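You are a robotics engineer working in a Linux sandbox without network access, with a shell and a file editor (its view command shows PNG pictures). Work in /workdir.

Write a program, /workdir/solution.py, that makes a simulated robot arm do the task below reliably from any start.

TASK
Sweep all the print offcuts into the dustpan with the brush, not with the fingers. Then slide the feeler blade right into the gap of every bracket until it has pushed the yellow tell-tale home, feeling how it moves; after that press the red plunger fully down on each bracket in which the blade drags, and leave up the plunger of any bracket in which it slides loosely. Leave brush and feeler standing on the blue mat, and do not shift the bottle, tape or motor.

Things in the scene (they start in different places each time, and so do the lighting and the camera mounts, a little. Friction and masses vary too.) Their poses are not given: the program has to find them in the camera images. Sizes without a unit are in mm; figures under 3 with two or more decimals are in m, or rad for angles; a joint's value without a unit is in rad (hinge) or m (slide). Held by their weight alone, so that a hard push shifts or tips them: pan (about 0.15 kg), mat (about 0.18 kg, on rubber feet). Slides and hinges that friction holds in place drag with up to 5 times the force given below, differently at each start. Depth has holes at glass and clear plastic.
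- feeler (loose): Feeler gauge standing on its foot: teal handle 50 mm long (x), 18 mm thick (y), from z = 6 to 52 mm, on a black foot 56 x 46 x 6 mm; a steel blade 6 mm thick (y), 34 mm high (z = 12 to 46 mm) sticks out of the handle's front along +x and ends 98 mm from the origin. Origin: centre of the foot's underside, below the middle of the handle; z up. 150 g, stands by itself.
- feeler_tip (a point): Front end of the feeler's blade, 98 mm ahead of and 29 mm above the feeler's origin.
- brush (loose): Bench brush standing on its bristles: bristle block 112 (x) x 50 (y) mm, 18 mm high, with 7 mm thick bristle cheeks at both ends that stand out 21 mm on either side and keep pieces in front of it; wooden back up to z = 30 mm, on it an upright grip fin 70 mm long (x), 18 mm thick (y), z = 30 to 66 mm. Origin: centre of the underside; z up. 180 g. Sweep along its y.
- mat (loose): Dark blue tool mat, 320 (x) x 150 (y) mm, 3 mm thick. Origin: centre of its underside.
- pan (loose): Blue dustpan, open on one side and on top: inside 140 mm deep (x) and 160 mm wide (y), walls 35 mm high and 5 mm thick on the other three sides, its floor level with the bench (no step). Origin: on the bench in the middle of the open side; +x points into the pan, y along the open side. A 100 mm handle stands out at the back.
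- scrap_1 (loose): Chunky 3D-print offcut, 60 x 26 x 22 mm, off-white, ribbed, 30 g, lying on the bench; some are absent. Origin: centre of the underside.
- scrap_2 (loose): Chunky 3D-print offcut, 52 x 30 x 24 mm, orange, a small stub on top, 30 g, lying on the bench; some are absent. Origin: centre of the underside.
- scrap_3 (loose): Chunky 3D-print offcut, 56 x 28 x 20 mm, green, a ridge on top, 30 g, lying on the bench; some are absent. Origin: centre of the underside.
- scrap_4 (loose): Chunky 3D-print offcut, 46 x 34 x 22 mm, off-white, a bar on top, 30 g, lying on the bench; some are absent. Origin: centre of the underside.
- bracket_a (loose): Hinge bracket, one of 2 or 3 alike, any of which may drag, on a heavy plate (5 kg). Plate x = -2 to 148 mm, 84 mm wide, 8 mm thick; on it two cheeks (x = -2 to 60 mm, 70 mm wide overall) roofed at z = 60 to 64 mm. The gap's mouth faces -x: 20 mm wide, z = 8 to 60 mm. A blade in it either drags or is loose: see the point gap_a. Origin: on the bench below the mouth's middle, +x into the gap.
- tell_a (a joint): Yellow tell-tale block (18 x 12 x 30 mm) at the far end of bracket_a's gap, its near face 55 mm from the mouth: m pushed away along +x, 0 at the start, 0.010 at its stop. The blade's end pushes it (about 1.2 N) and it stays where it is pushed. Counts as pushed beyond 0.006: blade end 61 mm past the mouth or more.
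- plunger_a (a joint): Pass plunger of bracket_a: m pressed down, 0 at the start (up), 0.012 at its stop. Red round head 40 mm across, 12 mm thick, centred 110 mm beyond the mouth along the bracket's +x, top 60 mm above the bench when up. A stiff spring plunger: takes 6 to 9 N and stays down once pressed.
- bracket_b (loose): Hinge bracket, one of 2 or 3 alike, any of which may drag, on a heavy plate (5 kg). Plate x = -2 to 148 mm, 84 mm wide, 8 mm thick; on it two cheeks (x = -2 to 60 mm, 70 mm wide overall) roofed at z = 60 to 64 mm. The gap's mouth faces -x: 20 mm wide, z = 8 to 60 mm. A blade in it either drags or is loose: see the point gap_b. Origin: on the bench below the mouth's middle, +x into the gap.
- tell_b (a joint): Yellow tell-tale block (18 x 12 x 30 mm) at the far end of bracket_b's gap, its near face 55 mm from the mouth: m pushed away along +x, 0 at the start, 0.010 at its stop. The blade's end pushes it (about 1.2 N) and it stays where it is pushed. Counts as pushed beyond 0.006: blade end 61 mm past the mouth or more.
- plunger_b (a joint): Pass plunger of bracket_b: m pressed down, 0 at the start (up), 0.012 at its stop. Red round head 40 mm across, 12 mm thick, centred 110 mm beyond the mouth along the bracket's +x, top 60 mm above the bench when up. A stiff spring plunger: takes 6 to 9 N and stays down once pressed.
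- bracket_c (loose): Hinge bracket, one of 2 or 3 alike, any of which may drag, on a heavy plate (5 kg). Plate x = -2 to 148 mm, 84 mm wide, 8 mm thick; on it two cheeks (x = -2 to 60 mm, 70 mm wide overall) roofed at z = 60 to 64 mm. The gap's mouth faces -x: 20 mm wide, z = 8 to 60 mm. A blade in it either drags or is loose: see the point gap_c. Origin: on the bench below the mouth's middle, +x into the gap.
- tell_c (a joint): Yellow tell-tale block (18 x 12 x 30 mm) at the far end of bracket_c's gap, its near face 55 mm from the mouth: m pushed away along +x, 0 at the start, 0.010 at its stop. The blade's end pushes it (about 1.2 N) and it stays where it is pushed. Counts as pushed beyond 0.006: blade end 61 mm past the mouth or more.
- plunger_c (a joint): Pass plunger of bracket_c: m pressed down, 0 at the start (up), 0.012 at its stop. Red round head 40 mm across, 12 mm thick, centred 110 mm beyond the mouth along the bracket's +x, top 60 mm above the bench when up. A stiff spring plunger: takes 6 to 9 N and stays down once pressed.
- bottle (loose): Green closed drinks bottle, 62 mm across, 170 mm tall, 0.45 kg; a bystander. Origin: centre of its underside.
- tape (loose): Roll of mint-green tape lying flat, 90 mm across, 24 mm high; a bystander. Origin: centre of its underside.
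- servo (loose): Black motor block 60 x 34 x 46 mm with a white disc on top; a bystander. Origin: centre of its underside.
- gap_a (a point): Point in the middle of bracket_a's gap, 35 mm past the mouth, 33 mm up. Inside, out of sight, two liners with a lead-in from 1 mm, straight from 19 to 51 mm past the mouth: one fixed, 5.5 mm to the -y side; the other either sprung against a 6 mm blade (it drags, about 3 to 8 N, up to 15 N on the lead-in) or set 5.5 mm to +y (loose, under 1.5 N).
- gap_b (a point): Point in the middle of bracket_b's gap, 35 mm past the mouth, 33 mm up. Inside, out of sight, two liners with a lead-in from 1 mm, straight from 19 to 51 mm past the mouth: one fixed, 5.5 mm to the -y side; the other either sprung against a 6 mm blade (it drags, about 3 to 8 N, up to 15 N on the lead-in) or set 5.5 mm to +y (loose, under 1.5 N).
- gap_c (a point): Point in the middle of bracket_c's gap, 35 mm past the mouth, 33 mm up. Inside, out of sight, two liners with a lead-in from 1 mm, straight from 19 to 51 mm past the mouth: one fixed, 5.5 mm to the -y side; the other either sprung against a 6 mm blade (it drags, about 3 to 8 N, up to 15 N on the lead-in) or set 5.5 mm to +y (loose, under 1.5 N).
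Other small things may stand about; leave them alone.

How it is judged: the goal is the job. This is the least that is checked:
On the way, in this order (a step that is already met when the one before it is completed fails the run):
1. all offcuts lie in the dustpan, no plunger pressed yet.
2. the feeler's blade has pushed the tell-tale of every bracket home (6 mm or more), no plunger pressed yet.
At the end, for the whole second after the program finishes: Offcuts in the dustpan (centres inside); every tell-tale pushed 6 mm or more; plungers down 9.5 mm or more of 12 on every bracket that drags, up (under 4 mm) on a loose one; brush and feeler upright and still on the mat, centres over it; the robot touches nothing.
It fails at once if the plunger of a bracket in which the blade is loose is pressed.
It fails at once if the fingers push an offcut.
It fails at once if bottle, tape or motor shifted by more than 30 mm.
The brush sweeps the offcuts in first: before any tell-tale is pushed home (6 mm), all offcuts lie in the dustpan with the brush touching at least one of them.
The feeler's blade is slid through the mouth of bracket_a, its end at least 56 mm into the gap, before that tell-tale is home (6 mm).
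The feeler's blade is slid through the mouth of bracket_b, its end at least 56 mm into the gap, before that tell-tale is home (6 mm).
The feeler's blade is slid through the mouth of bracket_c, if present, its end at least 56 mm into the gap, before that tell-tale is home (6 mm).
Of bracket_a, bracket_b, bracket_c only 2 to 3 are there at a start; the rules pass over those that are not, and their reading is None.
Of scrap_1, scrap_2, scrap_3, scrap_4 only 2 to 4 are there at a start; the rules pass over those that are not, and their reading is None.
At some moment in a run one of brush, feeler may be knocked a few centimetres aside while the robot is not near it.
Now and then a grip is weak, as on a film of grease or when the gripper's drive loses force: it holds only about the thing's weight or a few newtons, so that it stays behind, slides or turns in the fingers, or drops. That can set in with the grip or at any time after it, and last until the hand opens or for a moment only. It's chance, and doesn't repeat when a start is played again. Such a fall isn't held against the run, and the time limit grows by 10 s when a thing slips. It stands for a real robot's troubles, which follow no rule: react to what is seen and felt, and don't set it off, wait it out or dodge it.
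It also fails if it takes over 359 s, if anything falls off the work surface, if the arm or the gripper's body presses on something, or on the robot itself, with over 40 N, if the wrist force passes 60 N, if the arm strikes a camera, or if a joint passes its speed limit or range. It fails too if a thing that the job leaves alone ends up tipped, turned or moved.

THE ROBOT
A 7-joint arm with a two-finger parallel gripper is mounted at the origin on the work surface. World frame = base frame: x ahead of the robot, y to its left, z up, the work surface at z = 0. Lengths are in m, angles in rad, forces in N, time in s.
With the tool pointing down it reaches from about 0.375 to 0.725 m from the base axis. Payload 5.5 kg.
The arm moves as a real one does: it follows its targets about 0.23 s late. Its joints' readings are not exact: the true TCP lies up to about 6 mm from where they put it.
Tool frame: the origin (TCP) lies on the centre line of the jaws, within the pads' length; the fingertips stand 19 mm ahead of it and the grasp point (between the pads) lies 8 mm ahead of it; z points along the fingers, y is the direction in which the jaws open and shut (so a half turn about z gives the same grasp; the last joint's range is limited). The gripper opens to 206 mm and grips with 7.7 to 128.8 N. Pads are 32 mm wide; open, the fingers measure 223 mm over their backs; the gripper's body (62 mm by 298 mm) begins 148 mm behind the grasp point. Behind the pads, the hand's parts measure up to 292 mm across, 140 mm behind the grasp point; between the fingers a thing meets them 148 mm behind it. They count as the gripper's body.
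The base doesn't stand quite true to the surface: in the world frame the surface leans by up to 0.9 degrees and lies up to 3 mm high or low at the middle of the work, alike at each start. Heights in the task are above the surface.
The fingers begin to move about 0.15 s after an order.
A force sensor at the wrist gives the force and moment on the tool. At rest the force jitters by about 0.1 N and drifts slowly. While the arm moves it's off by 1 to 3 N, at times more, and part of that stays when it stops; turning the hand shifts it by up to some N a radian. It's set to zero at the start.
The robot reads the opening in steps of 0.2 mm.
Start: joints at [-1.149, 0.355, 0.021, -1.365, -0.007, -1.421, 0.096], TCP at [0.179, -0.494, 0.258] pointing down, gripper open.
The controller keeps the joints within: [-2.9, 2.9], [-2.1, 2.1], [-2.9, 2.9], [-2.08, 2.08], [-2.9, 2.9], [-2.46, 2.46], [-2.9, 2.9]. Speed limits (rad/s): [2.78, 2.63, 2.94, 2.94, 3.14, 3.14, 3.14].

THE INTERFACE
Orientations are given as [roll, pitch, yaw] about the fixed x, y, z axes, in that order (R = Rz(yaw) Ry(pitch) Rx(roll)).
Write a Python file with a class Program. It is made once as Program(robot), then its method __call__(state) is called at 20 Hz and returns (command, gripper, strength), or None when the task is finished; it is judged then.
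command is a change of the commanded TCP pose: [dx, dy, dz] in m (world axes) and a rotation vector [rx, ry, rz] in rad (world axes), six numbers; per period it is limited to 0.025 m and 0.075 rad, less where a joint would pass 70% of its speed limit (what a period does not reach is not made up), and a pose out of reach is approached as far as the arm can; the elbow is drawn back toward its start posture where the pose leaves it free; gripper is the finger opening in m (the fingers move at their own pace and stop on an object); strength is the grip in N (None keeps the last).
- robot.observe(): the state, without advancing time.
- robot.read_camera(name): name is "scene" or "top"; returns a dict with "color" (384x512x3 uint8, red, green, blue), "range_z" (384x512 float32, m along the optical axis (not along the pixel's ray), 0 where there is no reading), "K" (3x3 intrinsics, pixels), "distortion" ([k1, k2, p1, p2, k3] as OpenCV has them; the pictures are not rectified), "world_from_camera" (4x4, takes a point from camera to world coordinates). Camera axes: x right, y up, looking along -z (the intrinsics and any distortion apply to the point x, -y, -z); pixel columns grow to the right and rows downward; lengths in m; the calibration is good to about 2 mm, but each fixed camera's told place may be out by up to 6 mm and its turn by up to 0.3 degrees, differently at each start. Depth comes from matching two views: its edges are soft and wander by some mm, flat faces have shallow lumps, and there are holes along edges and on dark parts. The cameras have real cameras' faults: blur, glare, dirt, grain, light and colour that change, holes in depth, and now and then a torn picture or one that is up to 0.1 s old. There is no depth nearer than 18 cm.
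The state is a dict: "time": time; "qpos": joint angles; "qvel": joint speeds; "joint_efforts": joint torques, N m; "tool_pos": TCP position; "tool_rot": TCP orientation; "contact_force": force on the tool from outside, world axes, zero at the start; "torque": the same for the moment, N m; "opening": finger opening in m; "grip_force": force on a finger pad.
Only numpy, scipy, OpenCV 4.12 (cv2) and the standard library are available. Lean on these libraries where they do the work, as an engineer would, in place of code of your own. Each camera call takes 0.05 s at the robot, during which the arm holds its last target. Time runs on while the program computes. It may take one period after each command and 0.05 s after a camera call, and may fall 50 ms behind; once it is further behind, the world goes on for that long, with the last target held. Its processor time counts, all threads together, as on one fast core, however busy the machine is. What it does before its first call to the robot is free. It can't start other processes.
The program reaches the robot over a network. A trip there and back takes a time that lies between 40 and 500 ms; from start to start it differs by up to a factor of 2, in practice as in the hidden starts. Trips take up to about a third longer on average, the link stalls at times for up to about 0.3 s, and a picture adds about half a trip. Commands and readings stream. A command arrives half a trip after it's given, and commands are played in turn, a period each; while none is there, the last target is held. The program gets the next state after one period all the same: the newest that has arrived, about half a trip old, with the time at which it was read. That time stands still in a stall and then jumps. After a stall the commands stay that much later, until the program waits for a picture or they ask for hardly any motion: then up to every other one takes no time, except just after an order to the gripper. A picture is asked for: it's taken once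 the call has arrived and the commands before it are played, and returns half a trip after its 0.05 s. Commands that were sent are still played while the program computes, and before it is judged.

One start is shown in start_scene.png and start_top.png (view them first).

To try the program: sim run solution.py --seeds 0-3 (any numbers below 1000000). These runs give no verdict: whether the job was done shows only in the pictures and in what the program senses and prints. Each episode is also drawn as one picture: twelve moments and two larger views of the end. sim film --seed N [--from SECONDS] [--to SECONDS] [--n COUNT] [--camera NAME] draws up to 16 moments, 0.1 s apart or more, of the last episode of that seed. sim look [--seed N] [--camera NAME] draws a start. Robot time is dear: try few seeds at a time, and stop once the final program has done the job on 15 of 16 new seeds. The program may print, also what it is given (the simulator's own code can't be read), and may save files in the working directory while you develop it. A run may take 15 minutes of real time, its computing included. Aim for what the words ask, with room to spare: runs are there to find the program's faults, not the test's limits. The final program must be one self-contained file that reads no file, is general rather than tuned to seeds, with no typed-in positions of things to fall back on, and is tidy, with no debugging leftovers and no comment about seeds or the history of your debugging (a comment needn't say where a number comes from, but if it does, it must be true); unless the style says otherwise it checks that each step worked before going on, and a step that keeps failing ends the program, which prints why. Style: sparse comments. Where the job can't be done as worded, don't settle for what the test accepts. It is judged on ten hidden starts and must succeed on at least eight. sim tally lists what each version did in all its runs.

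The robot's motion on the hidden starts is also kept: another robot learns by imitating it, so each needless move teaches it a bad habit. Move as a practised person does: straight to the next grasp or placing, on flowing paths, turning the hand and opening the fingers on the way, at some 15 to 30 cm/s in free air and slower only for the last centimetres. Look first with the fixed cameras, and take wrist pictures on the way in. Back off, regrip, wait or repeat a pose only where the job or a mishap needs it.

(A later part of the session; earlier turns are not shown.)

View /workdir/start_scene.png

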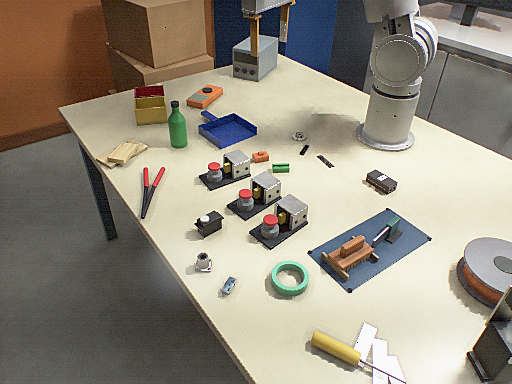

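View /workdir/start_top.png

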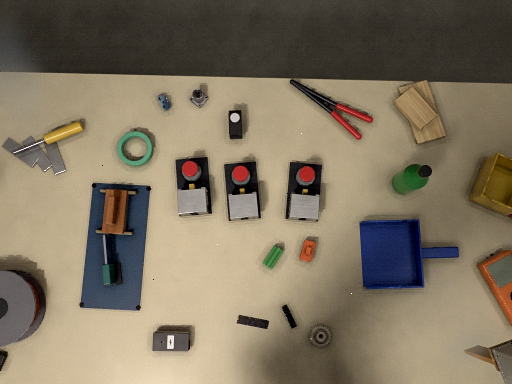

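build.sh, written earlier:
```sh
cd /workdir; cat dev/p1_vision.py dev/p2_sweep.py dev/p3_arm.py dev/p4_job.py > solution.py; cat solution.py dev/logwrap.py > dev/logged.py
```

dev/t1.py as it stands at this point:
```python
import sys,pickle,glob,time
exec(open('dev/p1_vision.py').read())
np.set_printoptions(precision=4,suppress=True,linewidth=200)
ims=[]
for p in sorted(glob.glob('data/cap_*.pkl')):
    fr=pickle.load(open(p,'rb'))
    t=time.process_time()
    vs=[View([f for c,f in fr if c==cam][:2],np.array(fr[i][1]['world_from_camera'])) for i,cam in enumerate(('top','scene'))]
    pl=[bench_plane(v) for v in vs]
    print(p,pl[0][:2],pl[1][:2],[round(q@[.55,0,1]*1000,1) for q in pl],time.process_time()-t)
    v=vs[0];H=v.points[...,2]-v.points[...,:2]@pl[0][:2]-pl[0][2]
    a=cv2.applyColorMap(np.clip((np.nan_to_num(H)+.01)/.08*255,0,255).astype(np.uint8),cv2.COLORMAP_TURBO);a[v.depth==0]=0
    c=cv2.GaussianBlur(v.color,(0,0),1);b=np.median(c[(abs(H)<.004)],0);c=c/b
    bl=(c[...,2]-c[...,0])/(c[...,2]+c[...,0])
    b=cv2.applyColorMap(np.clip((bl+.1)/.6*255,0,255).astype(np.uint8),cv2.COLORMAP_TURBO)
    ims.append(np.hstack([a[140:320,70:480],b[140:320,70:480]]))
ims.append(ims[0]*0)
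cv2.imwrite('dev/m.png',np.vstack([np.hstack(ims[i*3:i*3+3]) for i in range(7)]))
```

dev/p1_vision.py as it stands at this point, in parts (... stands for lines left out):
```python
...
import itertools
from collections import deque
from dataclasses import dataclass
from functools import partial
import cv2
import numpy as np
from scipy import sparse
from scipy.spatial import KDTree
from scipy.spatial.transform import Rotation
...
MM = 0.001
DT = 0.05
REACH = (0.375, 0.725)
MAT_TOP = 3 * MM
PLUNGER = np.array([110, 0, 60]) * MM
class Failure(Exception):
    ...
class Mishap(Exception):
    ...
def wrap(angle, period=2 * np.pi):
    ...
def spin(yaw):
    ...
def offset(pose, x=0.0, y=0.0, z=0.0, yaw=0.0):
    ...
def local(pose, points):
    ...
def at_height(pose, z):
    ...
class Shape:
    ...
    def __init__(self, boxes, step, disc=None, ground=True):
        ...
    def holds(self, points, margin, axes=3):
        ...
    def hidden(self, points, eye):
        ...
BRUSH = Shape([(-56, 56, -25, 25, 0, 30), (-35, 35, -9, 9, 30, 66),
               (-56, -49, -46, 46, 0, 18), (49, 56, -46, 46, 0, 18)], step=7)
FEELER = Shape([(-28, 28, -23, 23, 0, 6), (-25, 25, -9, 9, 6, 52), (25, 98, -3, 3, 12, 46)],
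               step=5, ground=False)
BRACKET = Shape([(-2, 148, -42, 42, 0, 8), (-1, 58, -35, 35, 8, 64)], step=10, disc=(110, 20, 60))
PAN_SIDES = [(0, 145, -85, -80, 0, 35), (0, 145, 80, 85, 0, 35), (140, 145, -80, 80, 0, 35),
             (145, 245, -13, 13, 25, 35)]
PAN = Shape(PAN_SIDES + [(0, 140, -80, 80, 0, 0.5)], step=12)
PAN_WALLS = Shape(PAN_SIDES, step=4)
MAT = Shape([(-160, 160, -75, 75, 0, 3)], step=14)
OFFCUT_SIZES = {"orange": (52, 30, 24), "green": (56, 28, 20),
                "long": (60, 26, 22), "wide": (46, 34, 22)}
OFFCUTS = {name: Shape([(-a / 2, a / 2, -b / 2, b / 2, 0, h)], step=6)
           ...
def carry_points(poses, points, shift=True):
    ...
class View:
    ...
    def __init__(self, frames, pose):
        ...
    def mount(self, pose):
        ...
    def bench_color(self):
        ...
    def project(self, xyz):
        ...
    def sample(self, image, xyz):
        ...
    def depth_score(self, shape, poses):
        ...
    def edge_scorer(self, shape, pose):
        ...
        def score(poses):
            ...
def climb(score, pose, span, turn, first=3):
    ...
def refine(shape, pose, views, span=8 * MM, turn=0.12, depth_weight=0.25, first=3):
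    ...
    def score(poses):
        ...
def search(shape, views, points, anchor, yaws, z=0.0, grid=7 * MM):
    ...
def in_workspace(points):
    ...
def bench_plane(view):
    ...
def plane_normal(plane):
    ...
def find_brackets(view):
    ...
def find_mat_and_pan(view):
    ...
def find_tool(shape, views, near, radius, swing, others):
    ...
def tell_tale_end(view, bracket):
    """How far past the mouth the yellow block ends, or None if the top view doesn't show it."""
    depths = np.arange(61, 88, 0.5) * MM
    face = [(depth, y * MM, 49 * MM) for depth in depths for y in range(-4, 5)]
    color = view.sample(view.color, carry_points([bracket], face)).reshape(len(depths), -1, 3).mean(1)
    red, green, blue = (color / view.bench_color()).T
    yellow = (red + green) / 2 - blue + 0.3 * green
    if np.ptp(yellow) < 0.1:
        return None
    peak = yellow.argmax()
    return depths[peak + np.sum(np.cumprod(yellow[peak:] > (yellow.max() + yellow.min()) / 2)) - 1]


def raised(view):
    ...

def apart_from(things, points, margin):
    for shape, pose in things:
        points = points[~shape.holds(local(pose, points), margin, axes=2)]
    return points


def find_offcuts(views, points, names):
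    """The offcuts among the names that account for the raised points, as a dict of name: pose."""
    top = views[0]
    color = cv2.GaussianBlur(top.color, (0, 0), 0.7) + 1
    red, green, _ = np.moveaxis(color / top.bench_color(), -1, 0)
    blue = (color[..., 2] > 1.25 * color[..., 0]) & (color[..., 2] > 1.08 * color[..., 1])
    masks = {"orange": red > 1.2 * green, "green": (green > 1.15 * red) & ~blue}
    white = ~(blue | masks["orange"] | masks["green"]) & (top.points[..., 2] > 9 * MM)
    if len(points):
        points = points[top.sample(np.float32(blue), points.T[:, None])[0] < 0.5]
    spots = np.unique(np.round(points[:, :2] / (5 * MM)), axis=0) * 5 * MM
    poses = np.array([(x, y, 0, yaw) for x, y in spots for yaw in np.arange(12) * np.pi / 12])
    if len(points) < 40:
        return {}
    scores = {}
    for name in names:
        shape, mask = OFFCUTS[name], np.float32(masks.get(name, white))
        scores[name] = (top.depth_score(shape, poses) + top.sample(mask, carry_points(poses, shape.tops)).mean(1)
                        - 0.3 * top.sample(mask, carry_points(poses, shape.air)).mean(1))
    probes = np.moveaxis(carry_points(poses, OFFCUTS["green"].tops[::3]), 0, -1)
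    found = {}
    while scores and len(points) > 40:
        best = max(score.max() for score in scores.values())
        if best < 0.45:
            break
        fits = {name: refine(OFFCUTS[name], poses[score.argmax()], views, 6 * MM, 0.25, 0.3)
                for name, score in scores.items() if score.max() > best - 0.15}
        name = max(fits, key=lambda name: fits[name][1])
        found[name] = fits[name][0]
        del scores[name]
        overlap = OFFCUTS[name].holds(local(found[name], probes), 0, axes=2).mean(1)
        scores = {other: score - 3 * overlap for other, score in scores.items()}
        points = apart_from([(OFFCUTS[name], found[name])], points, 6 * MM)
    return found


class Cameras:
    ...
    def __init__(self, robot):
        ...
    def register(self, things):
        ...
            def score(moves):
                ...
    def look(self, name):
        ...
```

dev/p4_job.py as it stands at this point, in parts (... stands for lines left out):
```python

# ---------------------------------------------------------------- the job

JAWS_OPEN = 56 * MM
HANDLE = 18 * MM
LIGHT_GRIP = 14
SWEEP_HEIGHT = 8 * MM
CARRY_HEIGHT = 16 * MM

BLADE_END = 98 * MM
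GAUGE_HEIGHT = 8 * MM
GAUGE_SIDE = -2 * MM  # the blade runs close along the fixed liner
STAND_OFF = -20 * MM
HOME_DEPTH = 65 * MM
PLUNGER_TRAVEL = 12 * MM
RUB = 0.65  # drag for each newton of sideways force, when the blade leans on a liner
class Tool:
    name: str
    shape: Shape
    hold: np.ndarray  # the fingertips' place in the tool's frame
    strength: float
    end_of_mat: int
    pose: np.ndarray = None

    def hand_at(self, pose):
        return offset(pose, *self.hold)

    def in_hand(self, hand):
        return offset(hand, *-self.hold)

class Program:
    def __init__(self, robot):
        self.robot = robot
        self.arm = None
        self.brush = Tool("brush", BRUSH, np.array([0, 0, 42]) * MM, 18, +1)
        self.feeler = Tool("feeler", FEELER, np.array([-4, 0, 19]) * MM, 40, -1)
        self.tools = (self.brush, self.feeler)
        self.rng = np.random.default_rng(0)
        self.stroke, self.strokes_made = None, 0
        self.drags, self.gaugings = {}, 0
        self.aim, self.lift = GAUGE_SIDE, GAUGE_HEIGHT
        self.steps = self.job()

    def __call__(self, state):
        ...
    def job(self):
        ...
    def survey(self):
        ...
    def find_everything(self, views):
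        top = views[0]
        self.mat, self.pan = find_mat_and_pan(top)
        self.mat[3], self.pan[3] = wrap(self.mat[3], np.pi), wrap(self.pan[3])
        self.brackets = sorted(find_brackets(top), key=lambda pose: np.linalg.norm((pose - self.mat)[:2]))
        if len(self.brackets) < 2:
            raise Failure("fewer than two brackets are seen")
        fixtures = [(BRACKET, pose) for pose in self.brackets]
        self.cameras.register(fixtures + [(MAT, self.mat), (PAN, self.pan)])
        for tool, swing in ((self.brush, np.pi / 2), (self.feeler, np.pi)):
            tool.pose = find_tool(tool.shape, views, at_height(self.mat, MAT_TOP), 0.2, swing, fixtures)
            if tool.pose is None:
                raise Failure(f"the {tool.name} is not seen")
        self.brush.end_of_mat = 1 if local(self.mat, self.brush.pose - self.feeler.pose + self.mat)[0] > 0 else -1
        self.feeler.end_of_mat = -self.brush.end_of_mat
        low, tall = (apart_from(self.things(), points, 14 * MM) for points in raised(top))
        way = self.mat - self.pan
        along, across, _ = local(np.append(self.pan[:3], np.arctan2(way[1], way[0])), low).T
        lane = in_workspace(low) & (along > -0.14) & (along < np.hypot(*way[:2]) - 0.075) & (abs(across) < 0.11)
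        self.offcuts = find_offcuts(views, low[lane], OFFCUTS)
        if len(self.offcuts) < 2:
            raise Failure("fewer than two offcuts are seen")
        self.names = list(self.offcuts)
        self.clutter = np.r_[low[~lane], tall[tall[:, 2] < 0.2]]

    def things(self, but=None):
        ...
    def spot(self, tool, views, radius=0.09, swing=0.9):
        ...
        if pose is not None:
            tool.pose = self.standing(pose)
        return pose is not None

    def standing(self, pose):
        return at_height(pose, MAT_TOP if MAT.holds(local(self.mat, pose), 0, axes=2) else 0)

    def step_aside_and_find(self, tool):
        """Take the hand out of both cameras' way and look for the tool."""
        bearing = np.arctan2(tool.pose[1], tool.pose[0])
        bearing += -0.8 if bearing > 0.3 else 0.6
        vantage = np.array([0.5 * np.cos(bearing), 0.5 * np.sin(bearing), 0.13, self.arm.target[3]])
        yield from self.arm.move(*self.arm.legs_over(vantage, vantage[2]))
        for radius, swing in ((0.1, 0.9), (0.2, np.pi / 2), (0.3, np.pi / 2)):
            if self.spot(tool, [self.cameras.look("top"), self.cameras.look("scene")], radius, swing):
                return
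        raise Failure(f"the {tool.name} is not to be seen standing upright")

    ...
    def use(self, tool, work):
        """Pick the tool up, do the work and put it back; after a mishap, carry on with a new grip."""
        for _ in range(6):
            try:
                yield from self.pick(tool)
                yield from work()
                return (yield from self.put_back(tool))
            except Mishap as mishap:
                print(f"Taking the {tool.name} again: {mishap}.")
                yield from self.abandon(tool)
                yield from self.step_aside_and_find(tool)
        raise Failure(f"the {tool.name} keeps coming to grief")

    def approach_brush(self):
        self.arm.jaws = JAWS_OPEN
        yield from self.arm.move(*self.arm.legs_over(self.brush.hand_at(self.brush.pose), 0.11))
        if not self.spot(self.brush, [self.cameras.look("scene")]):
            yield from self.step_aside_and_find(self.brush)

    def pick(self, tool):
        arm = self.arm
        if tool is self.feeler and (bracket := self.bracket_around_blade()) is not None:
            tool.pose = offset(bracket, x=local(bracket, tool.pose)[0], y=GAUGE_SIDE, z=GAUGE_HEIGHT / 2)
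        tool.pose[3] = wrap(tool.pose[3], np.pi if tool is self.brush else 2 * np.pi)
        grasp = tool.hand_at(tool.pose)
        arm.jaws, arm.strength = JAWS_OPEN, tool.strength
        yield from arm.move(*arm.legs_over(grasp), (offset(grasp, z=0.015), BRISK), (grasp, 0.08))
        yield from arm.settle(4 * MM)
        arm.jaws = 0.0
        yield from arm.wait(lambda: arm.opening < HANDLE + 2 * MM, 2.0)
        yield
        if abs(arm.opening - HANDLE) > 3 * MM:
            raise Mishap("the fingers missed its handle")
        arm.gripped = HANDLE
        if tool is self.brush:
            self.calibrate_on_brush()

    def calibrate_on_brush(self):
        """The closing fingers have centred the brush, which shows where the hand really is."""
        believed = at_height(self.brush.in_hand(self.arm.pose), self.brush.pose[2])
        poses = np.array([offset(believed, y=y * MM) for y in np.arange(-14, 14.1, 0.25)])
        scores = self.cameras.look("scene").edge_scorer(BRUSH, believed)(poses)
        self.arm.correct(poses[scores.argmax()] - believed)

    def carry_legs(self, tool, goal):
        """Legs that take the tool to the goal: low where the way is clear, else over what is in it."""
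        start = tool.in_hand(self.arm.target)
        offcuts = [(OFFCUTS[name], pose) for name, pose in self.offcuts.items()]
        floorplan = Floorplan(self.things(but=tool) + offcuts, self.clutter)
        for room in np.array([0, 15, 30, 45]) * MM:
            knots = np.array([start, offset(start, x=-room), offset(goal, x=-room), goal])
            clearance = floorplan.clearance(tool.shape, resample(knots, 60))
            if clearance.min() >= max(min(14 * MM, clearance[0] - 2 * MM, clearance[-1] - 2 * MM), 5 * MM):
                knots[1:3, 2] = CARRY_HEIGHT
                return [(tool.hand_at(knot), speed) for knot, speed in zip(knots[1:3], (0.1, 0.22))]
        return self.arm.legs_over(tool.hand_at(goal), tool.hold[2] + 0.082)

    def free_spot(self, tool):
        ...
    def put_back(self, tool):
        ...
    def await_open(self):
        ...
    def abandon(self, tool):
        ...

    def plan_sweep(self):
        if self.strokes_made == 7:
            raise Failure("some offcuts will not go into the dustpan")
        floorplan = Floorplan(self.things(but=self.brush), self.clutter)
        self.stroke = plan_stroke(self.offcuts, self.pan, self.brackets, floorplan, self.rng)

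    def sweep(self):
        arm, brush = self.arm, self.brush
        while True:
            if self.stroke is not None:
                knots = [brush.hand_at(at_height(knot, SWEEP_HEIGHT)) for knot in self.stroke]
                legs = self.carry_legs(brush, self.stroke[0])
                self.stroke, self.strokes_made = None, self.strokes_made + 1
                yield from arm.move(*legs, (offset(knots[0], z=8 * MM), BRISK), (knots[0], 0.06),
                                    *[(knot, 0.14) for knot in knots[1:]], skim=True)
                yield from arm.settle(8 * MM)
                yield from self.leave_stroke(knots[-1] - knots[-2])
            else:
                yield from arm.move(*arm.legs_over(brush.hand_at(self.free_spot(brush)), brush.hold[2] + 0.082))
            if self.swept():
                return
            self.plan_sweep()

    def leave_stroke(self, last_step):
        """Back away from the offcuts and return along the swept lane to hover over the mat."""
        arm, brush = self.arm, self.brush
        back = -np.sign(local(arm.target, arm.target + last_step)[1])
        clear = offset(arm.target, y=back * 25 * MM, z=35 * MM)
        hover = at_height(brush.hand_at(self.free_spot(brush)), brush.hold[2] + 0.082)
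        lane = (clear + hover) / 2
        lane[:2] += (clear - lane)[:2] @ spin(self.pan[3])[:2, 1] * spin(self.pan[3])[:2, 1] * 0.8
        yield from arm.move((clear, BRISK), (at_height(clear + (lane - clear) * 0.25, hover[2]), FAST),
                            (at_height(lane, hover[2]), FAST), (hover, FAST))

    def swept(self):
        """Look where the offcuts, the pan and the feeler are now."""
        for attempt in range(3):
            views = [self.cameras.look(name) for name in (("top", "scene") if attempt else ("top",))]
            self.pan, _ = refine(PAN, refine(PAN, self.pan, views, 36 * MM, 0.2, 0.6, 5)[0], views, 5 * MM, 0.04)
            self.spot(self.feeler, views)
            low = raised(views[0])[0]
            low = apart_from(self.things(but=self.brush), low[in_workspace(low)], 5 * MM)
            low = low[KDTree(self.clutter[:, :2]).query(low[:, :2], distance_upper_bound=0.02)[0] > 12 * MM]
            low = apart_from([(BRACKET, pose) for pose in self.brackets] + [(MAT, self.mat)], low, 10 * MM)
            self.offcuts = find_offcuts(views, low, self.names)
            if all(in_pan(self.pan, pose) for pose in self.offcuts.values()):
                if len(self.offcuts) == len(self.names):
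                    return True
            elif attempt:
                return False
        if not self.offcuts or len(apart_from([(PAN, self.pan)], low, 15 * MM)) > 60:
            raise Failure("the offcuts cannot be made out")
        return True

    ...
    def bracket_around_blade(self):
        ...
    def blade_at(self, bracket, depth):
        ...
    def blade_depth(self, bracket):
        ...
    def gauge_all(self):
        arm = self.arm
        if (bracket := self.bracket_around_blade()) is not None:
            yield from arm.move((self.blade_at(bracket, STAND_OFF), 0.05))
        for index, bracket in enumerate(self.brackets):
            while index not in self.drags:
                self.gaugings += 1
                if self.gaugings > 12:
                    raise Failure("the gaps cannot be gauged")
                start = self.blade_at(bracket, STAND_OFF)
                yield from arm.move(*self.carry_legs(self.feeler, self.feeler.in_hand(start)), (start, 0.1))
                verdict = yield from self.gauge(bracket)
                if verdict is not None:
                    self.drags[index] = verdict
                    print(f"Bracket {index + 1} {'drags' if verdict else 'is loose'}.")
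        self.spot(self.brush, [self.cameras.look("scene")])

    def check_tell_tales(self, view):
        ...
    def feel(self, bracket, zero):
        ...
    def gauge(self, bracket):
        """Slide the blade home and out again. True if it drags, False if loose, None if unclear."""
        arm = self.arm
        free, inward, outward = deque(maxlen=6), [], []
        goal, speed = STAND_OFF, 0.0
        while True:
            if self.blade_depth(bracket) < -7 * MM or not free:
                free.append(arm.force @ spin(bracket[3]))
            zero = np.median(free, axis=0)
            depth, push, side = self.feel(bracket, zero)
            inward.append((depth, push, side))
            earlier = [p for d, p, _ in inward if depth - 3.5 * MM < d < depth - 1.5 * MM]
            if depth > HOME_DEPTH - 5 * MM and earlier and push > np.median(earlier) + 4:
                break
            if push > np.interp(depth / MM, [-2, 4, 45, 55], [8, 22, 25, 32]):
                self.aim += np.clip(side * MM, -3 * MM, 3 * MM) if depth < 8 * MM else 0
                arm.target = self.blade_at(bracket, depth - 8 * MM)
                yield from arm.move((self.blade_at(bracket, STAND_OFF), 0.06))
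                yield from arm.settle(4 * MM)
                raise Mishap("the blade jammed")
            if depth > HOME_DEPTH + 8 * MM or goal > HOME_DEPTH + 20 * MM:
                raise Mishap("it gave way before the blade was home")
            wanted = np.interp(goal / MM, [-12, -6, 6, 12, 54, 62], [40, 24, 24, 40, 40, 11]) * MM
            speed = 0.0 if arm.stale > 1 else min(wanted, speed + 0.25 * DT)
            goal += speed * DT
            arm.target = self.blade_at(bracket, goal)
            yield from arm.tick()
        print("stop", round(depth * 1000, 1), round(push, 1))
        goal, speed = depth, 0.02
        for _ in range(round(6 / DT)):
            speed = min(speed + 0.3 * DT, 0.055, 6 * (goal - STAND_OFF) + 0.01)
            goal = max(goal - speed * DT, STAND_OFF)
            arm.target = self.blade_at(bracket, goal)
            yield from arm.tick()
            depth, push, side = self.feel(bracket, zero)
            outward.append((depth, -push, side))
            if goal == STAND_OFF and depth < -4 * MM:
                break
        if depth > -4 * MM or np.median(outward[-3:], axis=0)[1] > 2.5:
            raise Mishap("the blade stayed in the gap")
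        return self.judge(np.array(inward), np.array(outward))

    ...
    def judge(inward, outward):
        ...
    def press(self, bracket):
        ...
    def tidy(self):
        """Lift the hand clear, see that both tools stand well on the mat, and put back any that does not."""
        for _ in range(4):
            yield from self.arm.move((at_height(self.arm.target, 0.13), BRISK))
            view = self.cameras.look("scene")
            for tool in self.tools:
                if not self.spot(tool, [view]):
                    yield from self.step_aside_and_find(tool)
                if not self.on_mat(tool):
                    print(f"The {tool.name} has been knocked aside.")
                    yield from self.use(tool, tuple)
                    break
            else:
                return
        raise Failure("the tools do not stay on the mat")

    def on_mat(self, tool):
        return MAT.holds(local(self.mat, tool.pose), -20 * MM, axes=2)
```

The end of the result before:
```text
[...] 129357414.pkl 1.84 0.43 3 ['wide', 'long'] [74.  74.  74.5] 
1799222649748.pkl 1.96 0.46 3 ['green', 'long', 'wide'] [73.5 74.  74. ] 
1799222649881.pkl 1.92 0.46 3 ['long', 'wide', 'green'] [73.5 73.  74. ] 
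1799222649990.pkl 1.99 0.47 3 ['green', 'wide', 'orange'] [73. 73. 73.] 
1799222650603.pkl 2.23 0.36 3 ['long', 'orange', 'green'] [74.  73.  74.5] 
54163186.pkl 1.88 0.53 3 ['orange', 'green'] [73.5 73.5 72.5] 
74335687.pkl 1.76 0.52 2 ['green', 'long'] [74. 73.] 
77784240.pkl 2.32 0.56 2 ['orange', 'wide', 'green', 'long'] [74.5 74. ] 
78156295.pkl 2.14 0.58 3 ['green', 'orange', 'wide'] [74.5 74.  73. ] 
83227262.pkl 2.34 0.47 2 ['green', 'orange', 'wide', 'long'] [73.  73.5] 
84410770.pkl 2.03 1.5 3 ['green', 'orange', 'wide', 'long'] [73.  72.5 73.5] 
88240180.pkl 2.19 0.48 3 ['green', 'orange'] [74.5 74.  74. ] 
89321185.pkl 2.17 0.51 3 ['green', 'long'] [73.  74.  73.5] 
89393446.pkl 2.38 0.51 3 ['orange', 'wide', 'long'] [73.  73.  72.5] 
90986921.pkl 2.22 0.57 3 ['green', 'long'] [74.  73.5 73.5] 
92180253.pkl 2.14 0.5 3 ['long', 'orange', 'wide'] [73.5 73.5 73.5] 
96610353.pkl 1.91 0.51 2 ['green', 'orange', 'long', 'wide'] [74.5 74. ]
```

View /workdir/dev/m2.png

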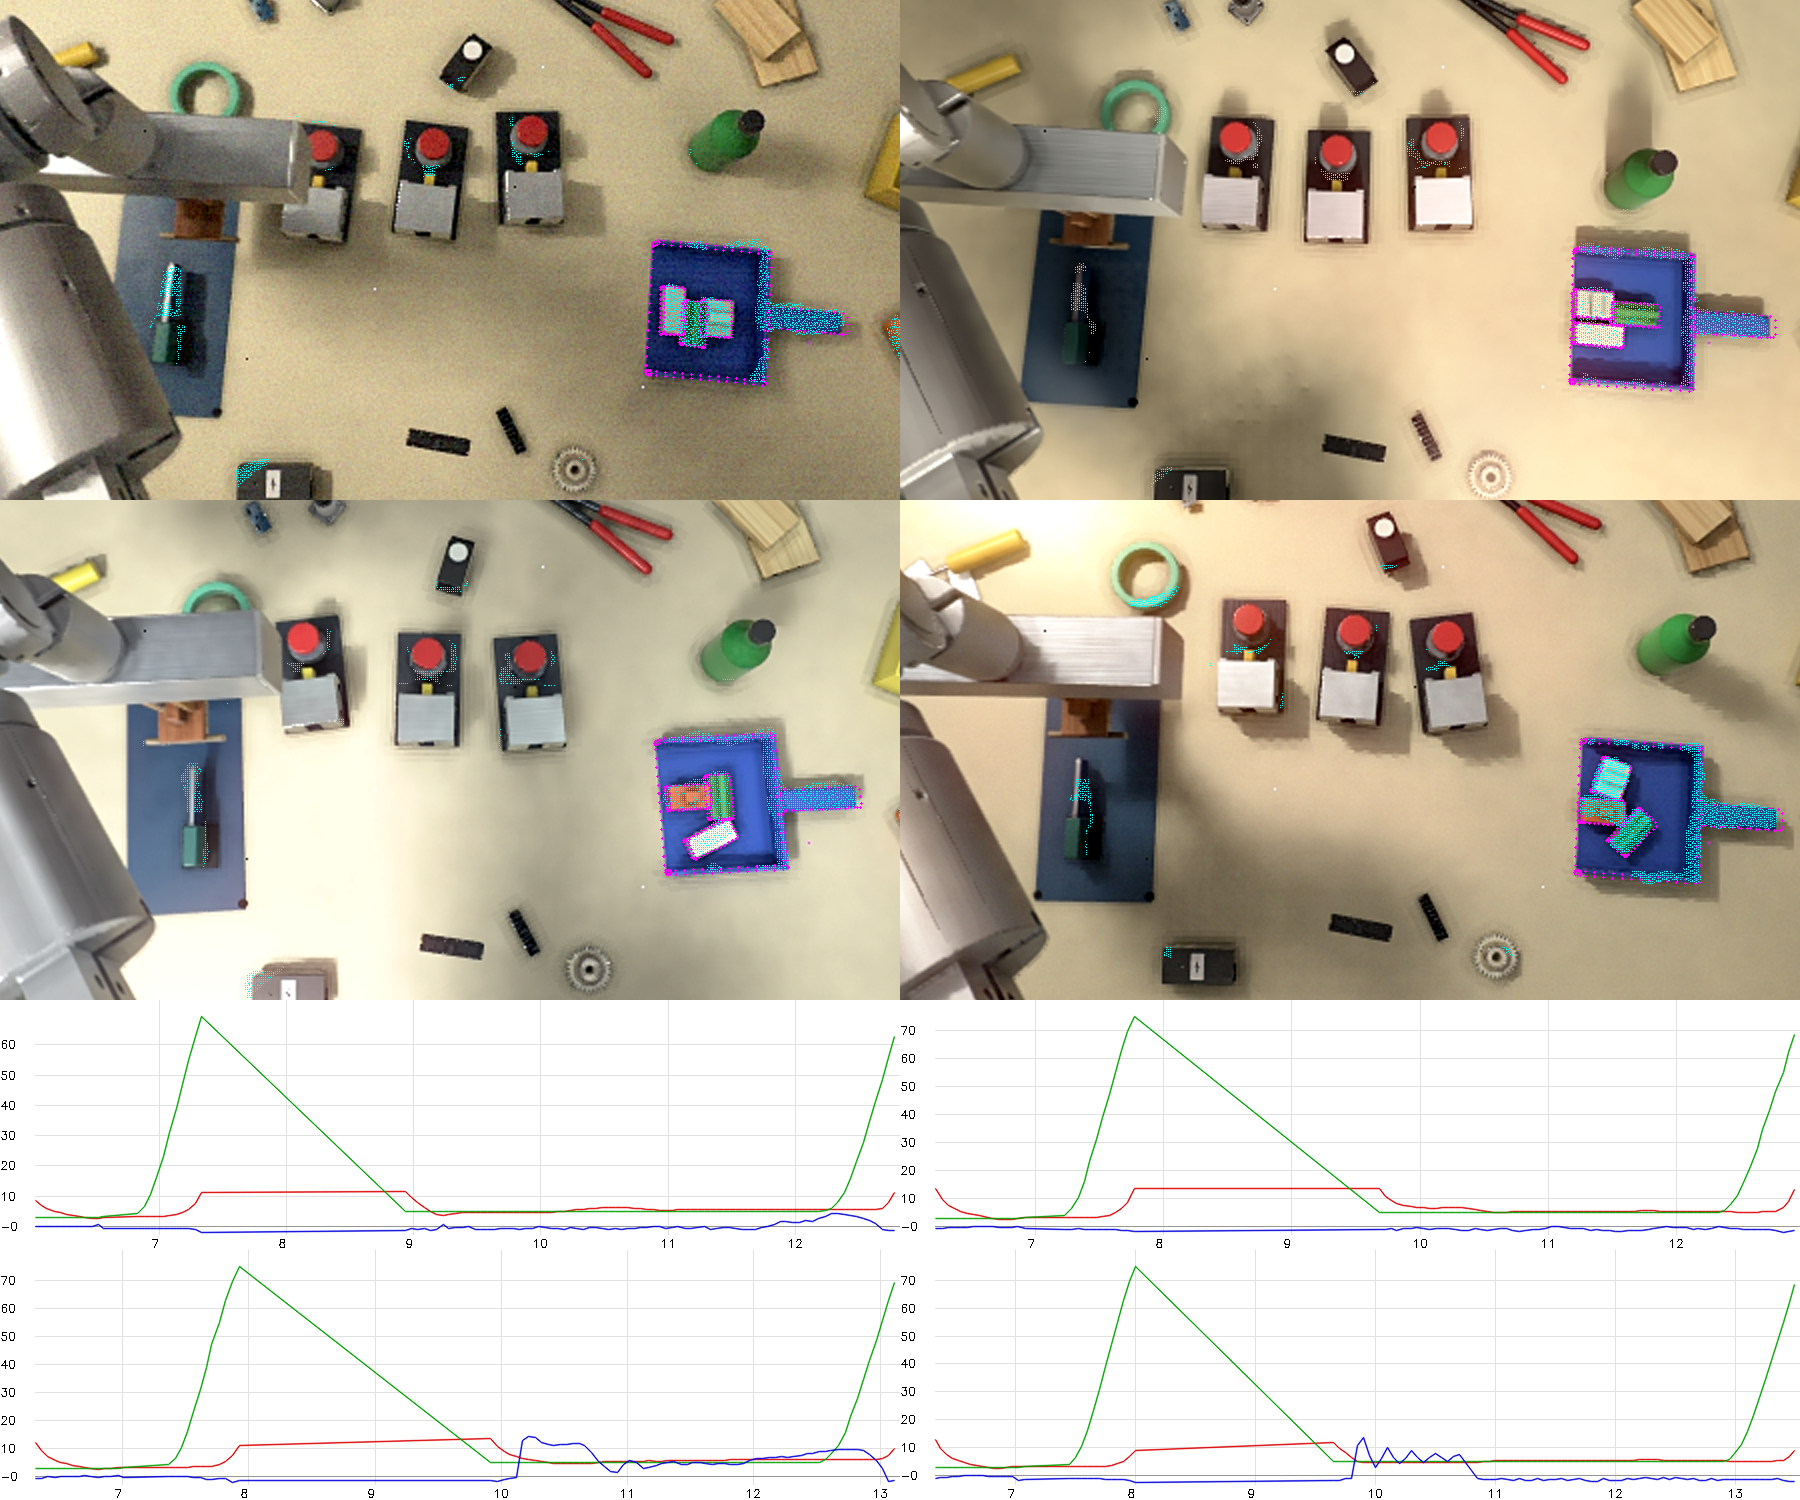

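```bash
cd /workdir; python3 - <<'E'
s=open('dev/p1_vision.py').read()
s=s.replace('''def find_offcuts(views, points, names):
    """The offcuts among the names that account''','''def find_offcuts(views, points, most=len(OFFCUTS)):
    """The offcuts that account''')
s=s.replace('''    for name in names:
        shape, mask = OFFCUTS[name], np.float32(masks.get(name, white))
''','''    for name, shape in OFFCUTS.items():
        mask = np.float32(masks.get(name, white))
''').replace("while scores and len(points) > 40:","while len(found) < most and len(points) > 40:")
s=s.replace('''    if np.ptp(yellow) < 0.1:
''','''    covered = view.sample(view.depth, carry_points([bracket], face)).mean() < view.eye[2] - 0.15
    if covered or np.ptp(yellow) < 0.1:
''').replace('''    covered = view.sample(view.depth, carry_points([bracket], face)).mean() < view.eye[2] - 0.15
''','''    covered = (view.sample(view.points, carry_points([bracket], face))[..., 2] > 0.1).any()
''')
open('dev/p1_vision.py','w').write(s)

s=open('dev/p4_job.py').read()
s=s.replace("find_offcuts(views, low[lane], OFFCUTS)","find_offcuts(views, low[lane])").replace("self.names = list(self.offcuts)","self.offcut_count = len(self.offcuts)")
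s=s.replace("low, self.names)","low, self.offcut_count)").replace("len(self.names)","self.offcut_count")
s=s.replace("CARRY_HEIGHT = 16","CARRY_HEIGHT = 10").replace("* MM, 18, +1)","* MM, 16, +1)")
s=s.replace('''                yield from self.abandon(tool)
                yield from self.step_aside_and_find(tool)
''','''                yield from self.abandon(tool)
                yield from self.find_again(tool)
''')
s=s.replace('''    def step_aside_and_find(''','''    def find_again(self, tool):
        """Lift the hand and look; away from the mat the brackets hide the tool from the side camera."""
        if self.on_mat(tool):
            yield from self.arm.move((at_height(self.arm.target, 0.12), BRISK))
            if self.spot(tool, [self.cameras.look("scene")]) and self.on_mat(tool):
                return
        yield from self.step_aside_and_find(tool)

    def step_aside_and_find(''')
s=s.replace('''        if not self.spot(self.brush, [self.cameras.look("scene")]):
            yield from self.step_aside_and_find(self.brush)

    def pick''','''        if not self.spot(self.brush, [self.cameras.look("scene")]):
            yield from self.step_aside_and_find(self.brush)

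    def pick''')
s=s.replace('''        if tool is self.brush:
            self.calibrate_on_brush()
''','''        if not arm.bias.any() and tool is self.brush:
            self.calibrate_on_brush()
''')
s=s.replace("        self.arm.correct(poses","        print('calib', local(believed, poses[scores.argmax()])[1], scores[::8].round(2))\n        self.arm.correct(poses")
a=s.index("    def sweep(self)");b=s.index("    def swept")
s=s[:a]+'''    def sweep(self):
        arm, brush = self.arm, self.brush
        while True:
            legs = (yield from self.make_stroke()) if self.stroke is not None else arm.legs_over(arm.target, self.over(brush))
            yield from arm.move(*legs, (at_height(brush.hand_at(self.free_spot(brush)), self.over(brush)), FAST))
            if self.swept():
                return
            self.plan_sweep()

    def make_stroke(self):
        """Sweep as planned. Gives the legs that back off and lead up the swept lane."""
        arm, brush = self.arm, self.brush
        knots = [brush.hand_at(at_height(knot, SWEEP_HEIGHT)) for knot in self.stroke]
        try:
            yield from arm.move(*self.carry_legs(brush, self.stroke[0]), (offset(knots[0], z=8 * MM), BRISK),
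                                (knots[0], 0.06), *[(knot, 0.14) for knot in knots[1:]], skim=True)
            yield from arm.settle(8 * MM)
        finally:
            if not self.on_mat(brush, brush.in_hand(arm.pose)):
                self.stroke, self.strokes_made = None, self.strokes_made + 1
        back = -np.sign(local(knots[-2], knots[-1])[1])
        clear = offset(arm.target, y=back * 25 * MM, z=35 * MM)
        lane = offset(at_height(self.pan, self.over(brush)), x=-0.6 * np.hypot(*(self.mat - self.pan)[:2]))
        lane[3] = clear[3] / 2
        return [(clear, BRISK), (at_height(0.8 * clear + 0.2 * lane, lane[2]), FAST), (lane, FAST)]

'''+s[b:]
s=s.replace("tool.hold[2] + 0.082","tool.flying").replace("self.over(brush)","brush.flying")
s=s.replace('''    def hand_at(self''','''    @property
    def flying(self):
        """The hand's height at which the tool clears the brackets and the other tool."""
        return self.hold[2] + 84 * MM

    def hand_at(self''')
s=s.replace('''    def on_mat(self, tool):
        return MAT.holds(local(self.mat, tool.pose), -20 * MM, axes=2)
''','''    def on_mat(self, pose):
        return MAT.holds(local(self.mat, pose), -20 * MM, axes=2)
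''').replace("self.on_mat(tool)","self.on_mat(tool.pose)").replace("self.on_mat(brush, brush.in_hand(arm.pose))","self.on_mat(brush.in_hand(arm.pose))")
s=s.replace("(start, 0.1))","(start, 0.1),\n                                    skim=True)")
s=s.replace('''            if depth > HOME_DEPTH - 5 * MM and earlier and push > np.median(earlier) + 4:
''','''            stiffening = push - np.median(earlier) if earlier else 0
            if depth > HOME_DEPTH - 8 * MM and stiffening > (4 if depth > HOME_DEPTH - 3 * MM else 7.5):
''')
open('dev/p4_job.py','w').write(s)
E
sh dev/build.sh; time sim run dev/logged.py --seeds 21-28 | grep -v -e printed -e drawn
```

```text
seed 21: ran (59.32 s, 0.77 s of it while the program computed)
  peaks (forces smoothed over 0.04 s; joint_speed as a share of its limit): {'wrist_N': 24.96, 'joint_speed': 0.3}
    log 79416026
    calib 0.005750000000000011 [0.07 0.07 0.08 0.08 0.08 0.09 0.09 0.1  0.12 0.14 0.15 0.13 0.11 0.08
     0.07]
    stop 65.4 17.4
    drag [ 7.9 10.2] lean [-2.9  3.2]
    Bracket 1 drags.
    stop 63.9 18.0
    drag [ 7.1 10.8] lean [-2.4  4.6]
    Bracket 2 drags.
    stop 63.8 17.3
    drag [6.8 6.9] lean [-4.8 -4.6]
    Bracket 3 drags.
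    tell 0.0835
    tell 0.083
    tell 0.083
    press 0.06079621073055565 -0.0003306143489459311 12.901814729807644
    press 0.06089244083234245 4.586077782095868e-05 13.004159384408577
    press 0.06155427139256803 -3.0500381250336134e-05 12.861883116914708
    Done.
seed 22: ran (46.54 s, 1.33 s of it while the program computed)
  peaks (forces smoothed over 0.04 s; joint_speed as a share of its limit): {'wrist_N': 29.14, 'joint_speed': 0.29}
    log 84706554
    calib -0.0015000000000000102 [0.17 0.16 0.17 0.17 0.18 0.24 0.28 0.27 0.23 0.19 0.16 0.15 0.14 0.14
     0.14]
    stop 64.5 22.8
    drag [ 9.2 14.8] lean [-3.2  4.8]
    Bracket 1 drags.
    stop 65.2 11.1
    drag [-0.1  0.3] lean [-0.3  0.1]
    Bracket 2 is loose.
    tell 0.083
    tell 0.083
    press 0.06216381829988534 -0.0002942525576385864 13.65116868855155
    Done.
seed 23: stopped at 42.86 s: the force at the wrist passed 60 N (42.86 s, 0.81 s of it while the program computed)
  peaks (forces smoothed over 0.04 s; joint_speed as a share of its limit): {'wrist_N': 60.15, 'joint_speed': 0.28}
    log 77899308
    calib -0.0007499999999999924 [0.15 0.17 0.18 0.17 0.19 0.24 0.27 0.26 0.24 0.2  0.18 0.18 0.17 0.16
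     0.16]
    stop 64.6 9.3
    drag [-0.   2.5] lean [0.8 4.4]
    Bracket 1 is loose.
    stop 64.6 16.7
    drag [ 8.3 12.1] lean [-3.7  4.4]
    Bracket 2 drags.
    tell 0.0825
    tell 0.082
    press 0.0619242462395707 1.8701560704843107e-05 23.228802213197095
seed 24: ran (58.17 s, 0.71 s of it while the program computed)
  peaks (forces smoothed over 0.04 s; joint_speed as a share of its limit): {'wrist_N': 51.19, 'joint_speed': 0.29}
    log 64932681
    calib 0.009250000000000013 [0.16 0.17 0.17 0.16 0.15 0.15 0.16 0.16 0.17 0.2  0.24 0.28 0.28 0.24
     0.22]
    Taking the brush again: it slipped in the fingers.
    stop 61.6 11.5
    drag [2.1 0.8] lean [5.3 0.6]
    Bracket 1 is loose.
    stop 60.8 25.3
    drag [ 9.1 14.9] lean [-5.1  2.9]
    Bracket 2 drags.
    stop 61.4 25.7
    drag [ 9.9 15.2] lean [-4.3  4.8]
    Bracket 3 drags.
    tell 0.083
    tell 0.083
    tell 0.0845
    press 0.061562701238423057 2.11871487887684e-05 18.302625423446383
    press 0.0617233231562301 -0.00017499012626164337 20.938320176102103
    Done.
seed 25: ran (51.61 s, 0.55 s of it while the program computed)
  peaks (forces smoothed over 0.04 s; joint_speed as a share of its limit): {'wrist_N': 42.09, 'joint_speed': 0.28}
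    log 76603867
    calib 0.0010000000000000163 [0.13 0.12 0.11 0.1  0.11 0.13 0.16 0.19 0.19 0.17 0.14 0.11 0.1  0.09
     0.1 ]
    stop 63.3 5.3
    drag [-0.9  1.3] lean [-0.  -0.1]
    Bracket 1 is loose.
    stop 63.3 22.5
    drag [ 9.8 14.9] lean [-2.4  2.5]
    Bracket 2 drags.
    stop 62.0 12.5
    drag [0.  0.2] lean [-0.1 -0.6]
    Bracket 3 is loose.
    tell 0.083
    tell 0.0835
    tell 0.083
    press 0.06783102518509025 -3.285809557673422e-05 13.352250048434435
    Done.
seed 26: ran (55.1 s, 0.58 s of it while the program computed)
  peaks (forces smoothed over 0.04 s; joint_speed as a share of its limit): {'wrist_N': 44.79, 'joint_speed': 0.29}
    log 85237849
    calib 0.0009999999999999842 [0.11 0.12 0.12 0.11 0.12 0.14 0.17 0.21 0.22 0.2  0.18 0.16 0.14 0.13
     0.14]
    stop 63.2 5.6
    drag [-0.5  0.3] lean [0.2 0.1]
    Bracket 1 is loose.
    stop 62.4 19.7
    drag [ 7.3 11.3] lean [-6.2  3.7]
    Bracket 2 drags.
    stop 62.9 17.8
    drag [ 8.  11.8] lean [-4.4  4.4]
    Bracket 3 drags.
    tell 0.0845
    tell 0.084
    tell 0.0835
    press 0.06707167537368977 -0.00023513505077083982 15.16465538099794
    press 0.06700062939500093 0.00013426247763833124 15.420687050580652
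    Done.
seed 27: ran (57.91 s, 0.68 s of it while the program computed)
  peaks (forces smoothed over 0.04 s; joint_speed as a share of its limit): {'wrist_N': 30.41, 'joint_speed': 0.32}
    log 80036610
    calib 0.005000000000000003 [0.14 0.15 0.17 0.18 0.18 0.19 0.2  0.22 0.27 0.31 0.31 0.26 0.22 0.21
     0.19]
    Taking the brush again: it slipped in the fingers.
    stop 63.2 5.9
    drag [1.6 0.2] lean [ 3.3 -0. ]
    Bracket 1 is loose.
    stop 62.1 22.0
    drag [ 9.2 13.7] lean [-2.5  3.8]
    Bracket 2 drags.
    stop 62.2 18.1
    drag [ 8.4 13.2] lean [-5.2  5.2]
    Bracket 3 drags.
    tell 0.0835
    tell 0.083
    tell 0.0835
    press 0.0673103355844339 -0.00017776527684381857 11.967754787147832
    press 0.06656512147024951 0.0002378161362801036 13.539400008142998
    Done.
seed 28: ran (56.99 s, 1.01 s of it while the program computed)
  peaks (forces smoothed over 0.04 s; joint_speed as a share of its limit): {'wrist_N': 33.28, 'joint_speed': 0.31}
    log 61997936
    calib 0.008250000000000021 [0.14 0.14 0.14 0.14 0.15 0.16 0.17 0.18 0.19 0.21 0.24 0.26 0.26 0.22
     0.19]
    stop 65.8 15.8
    drag [12.2 13.9] lean [3.4 2.7]
    Bracket 1 drags.
    stop 63.9 7.8
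    drag [0.2 0.1] lean [ 0.3 -0. ]
    Bracket 2 is loose.
    stop 62.0 24.4
    drag [ 8.2 13.3] lean [-6.  4.]
    Bracket 3 drags.
    tell 0.0835
    tell 0.0835
    tell 0.0825
    press 0.06145026774313961 0.0001549465537010776 14.361293141169359
    press 0.062337078233950176 -0.00024065267689838202 14.551836558803519
    Done.
8 run

real	3m23.074s
user	0m0.032s
sys	0m0.020s
```

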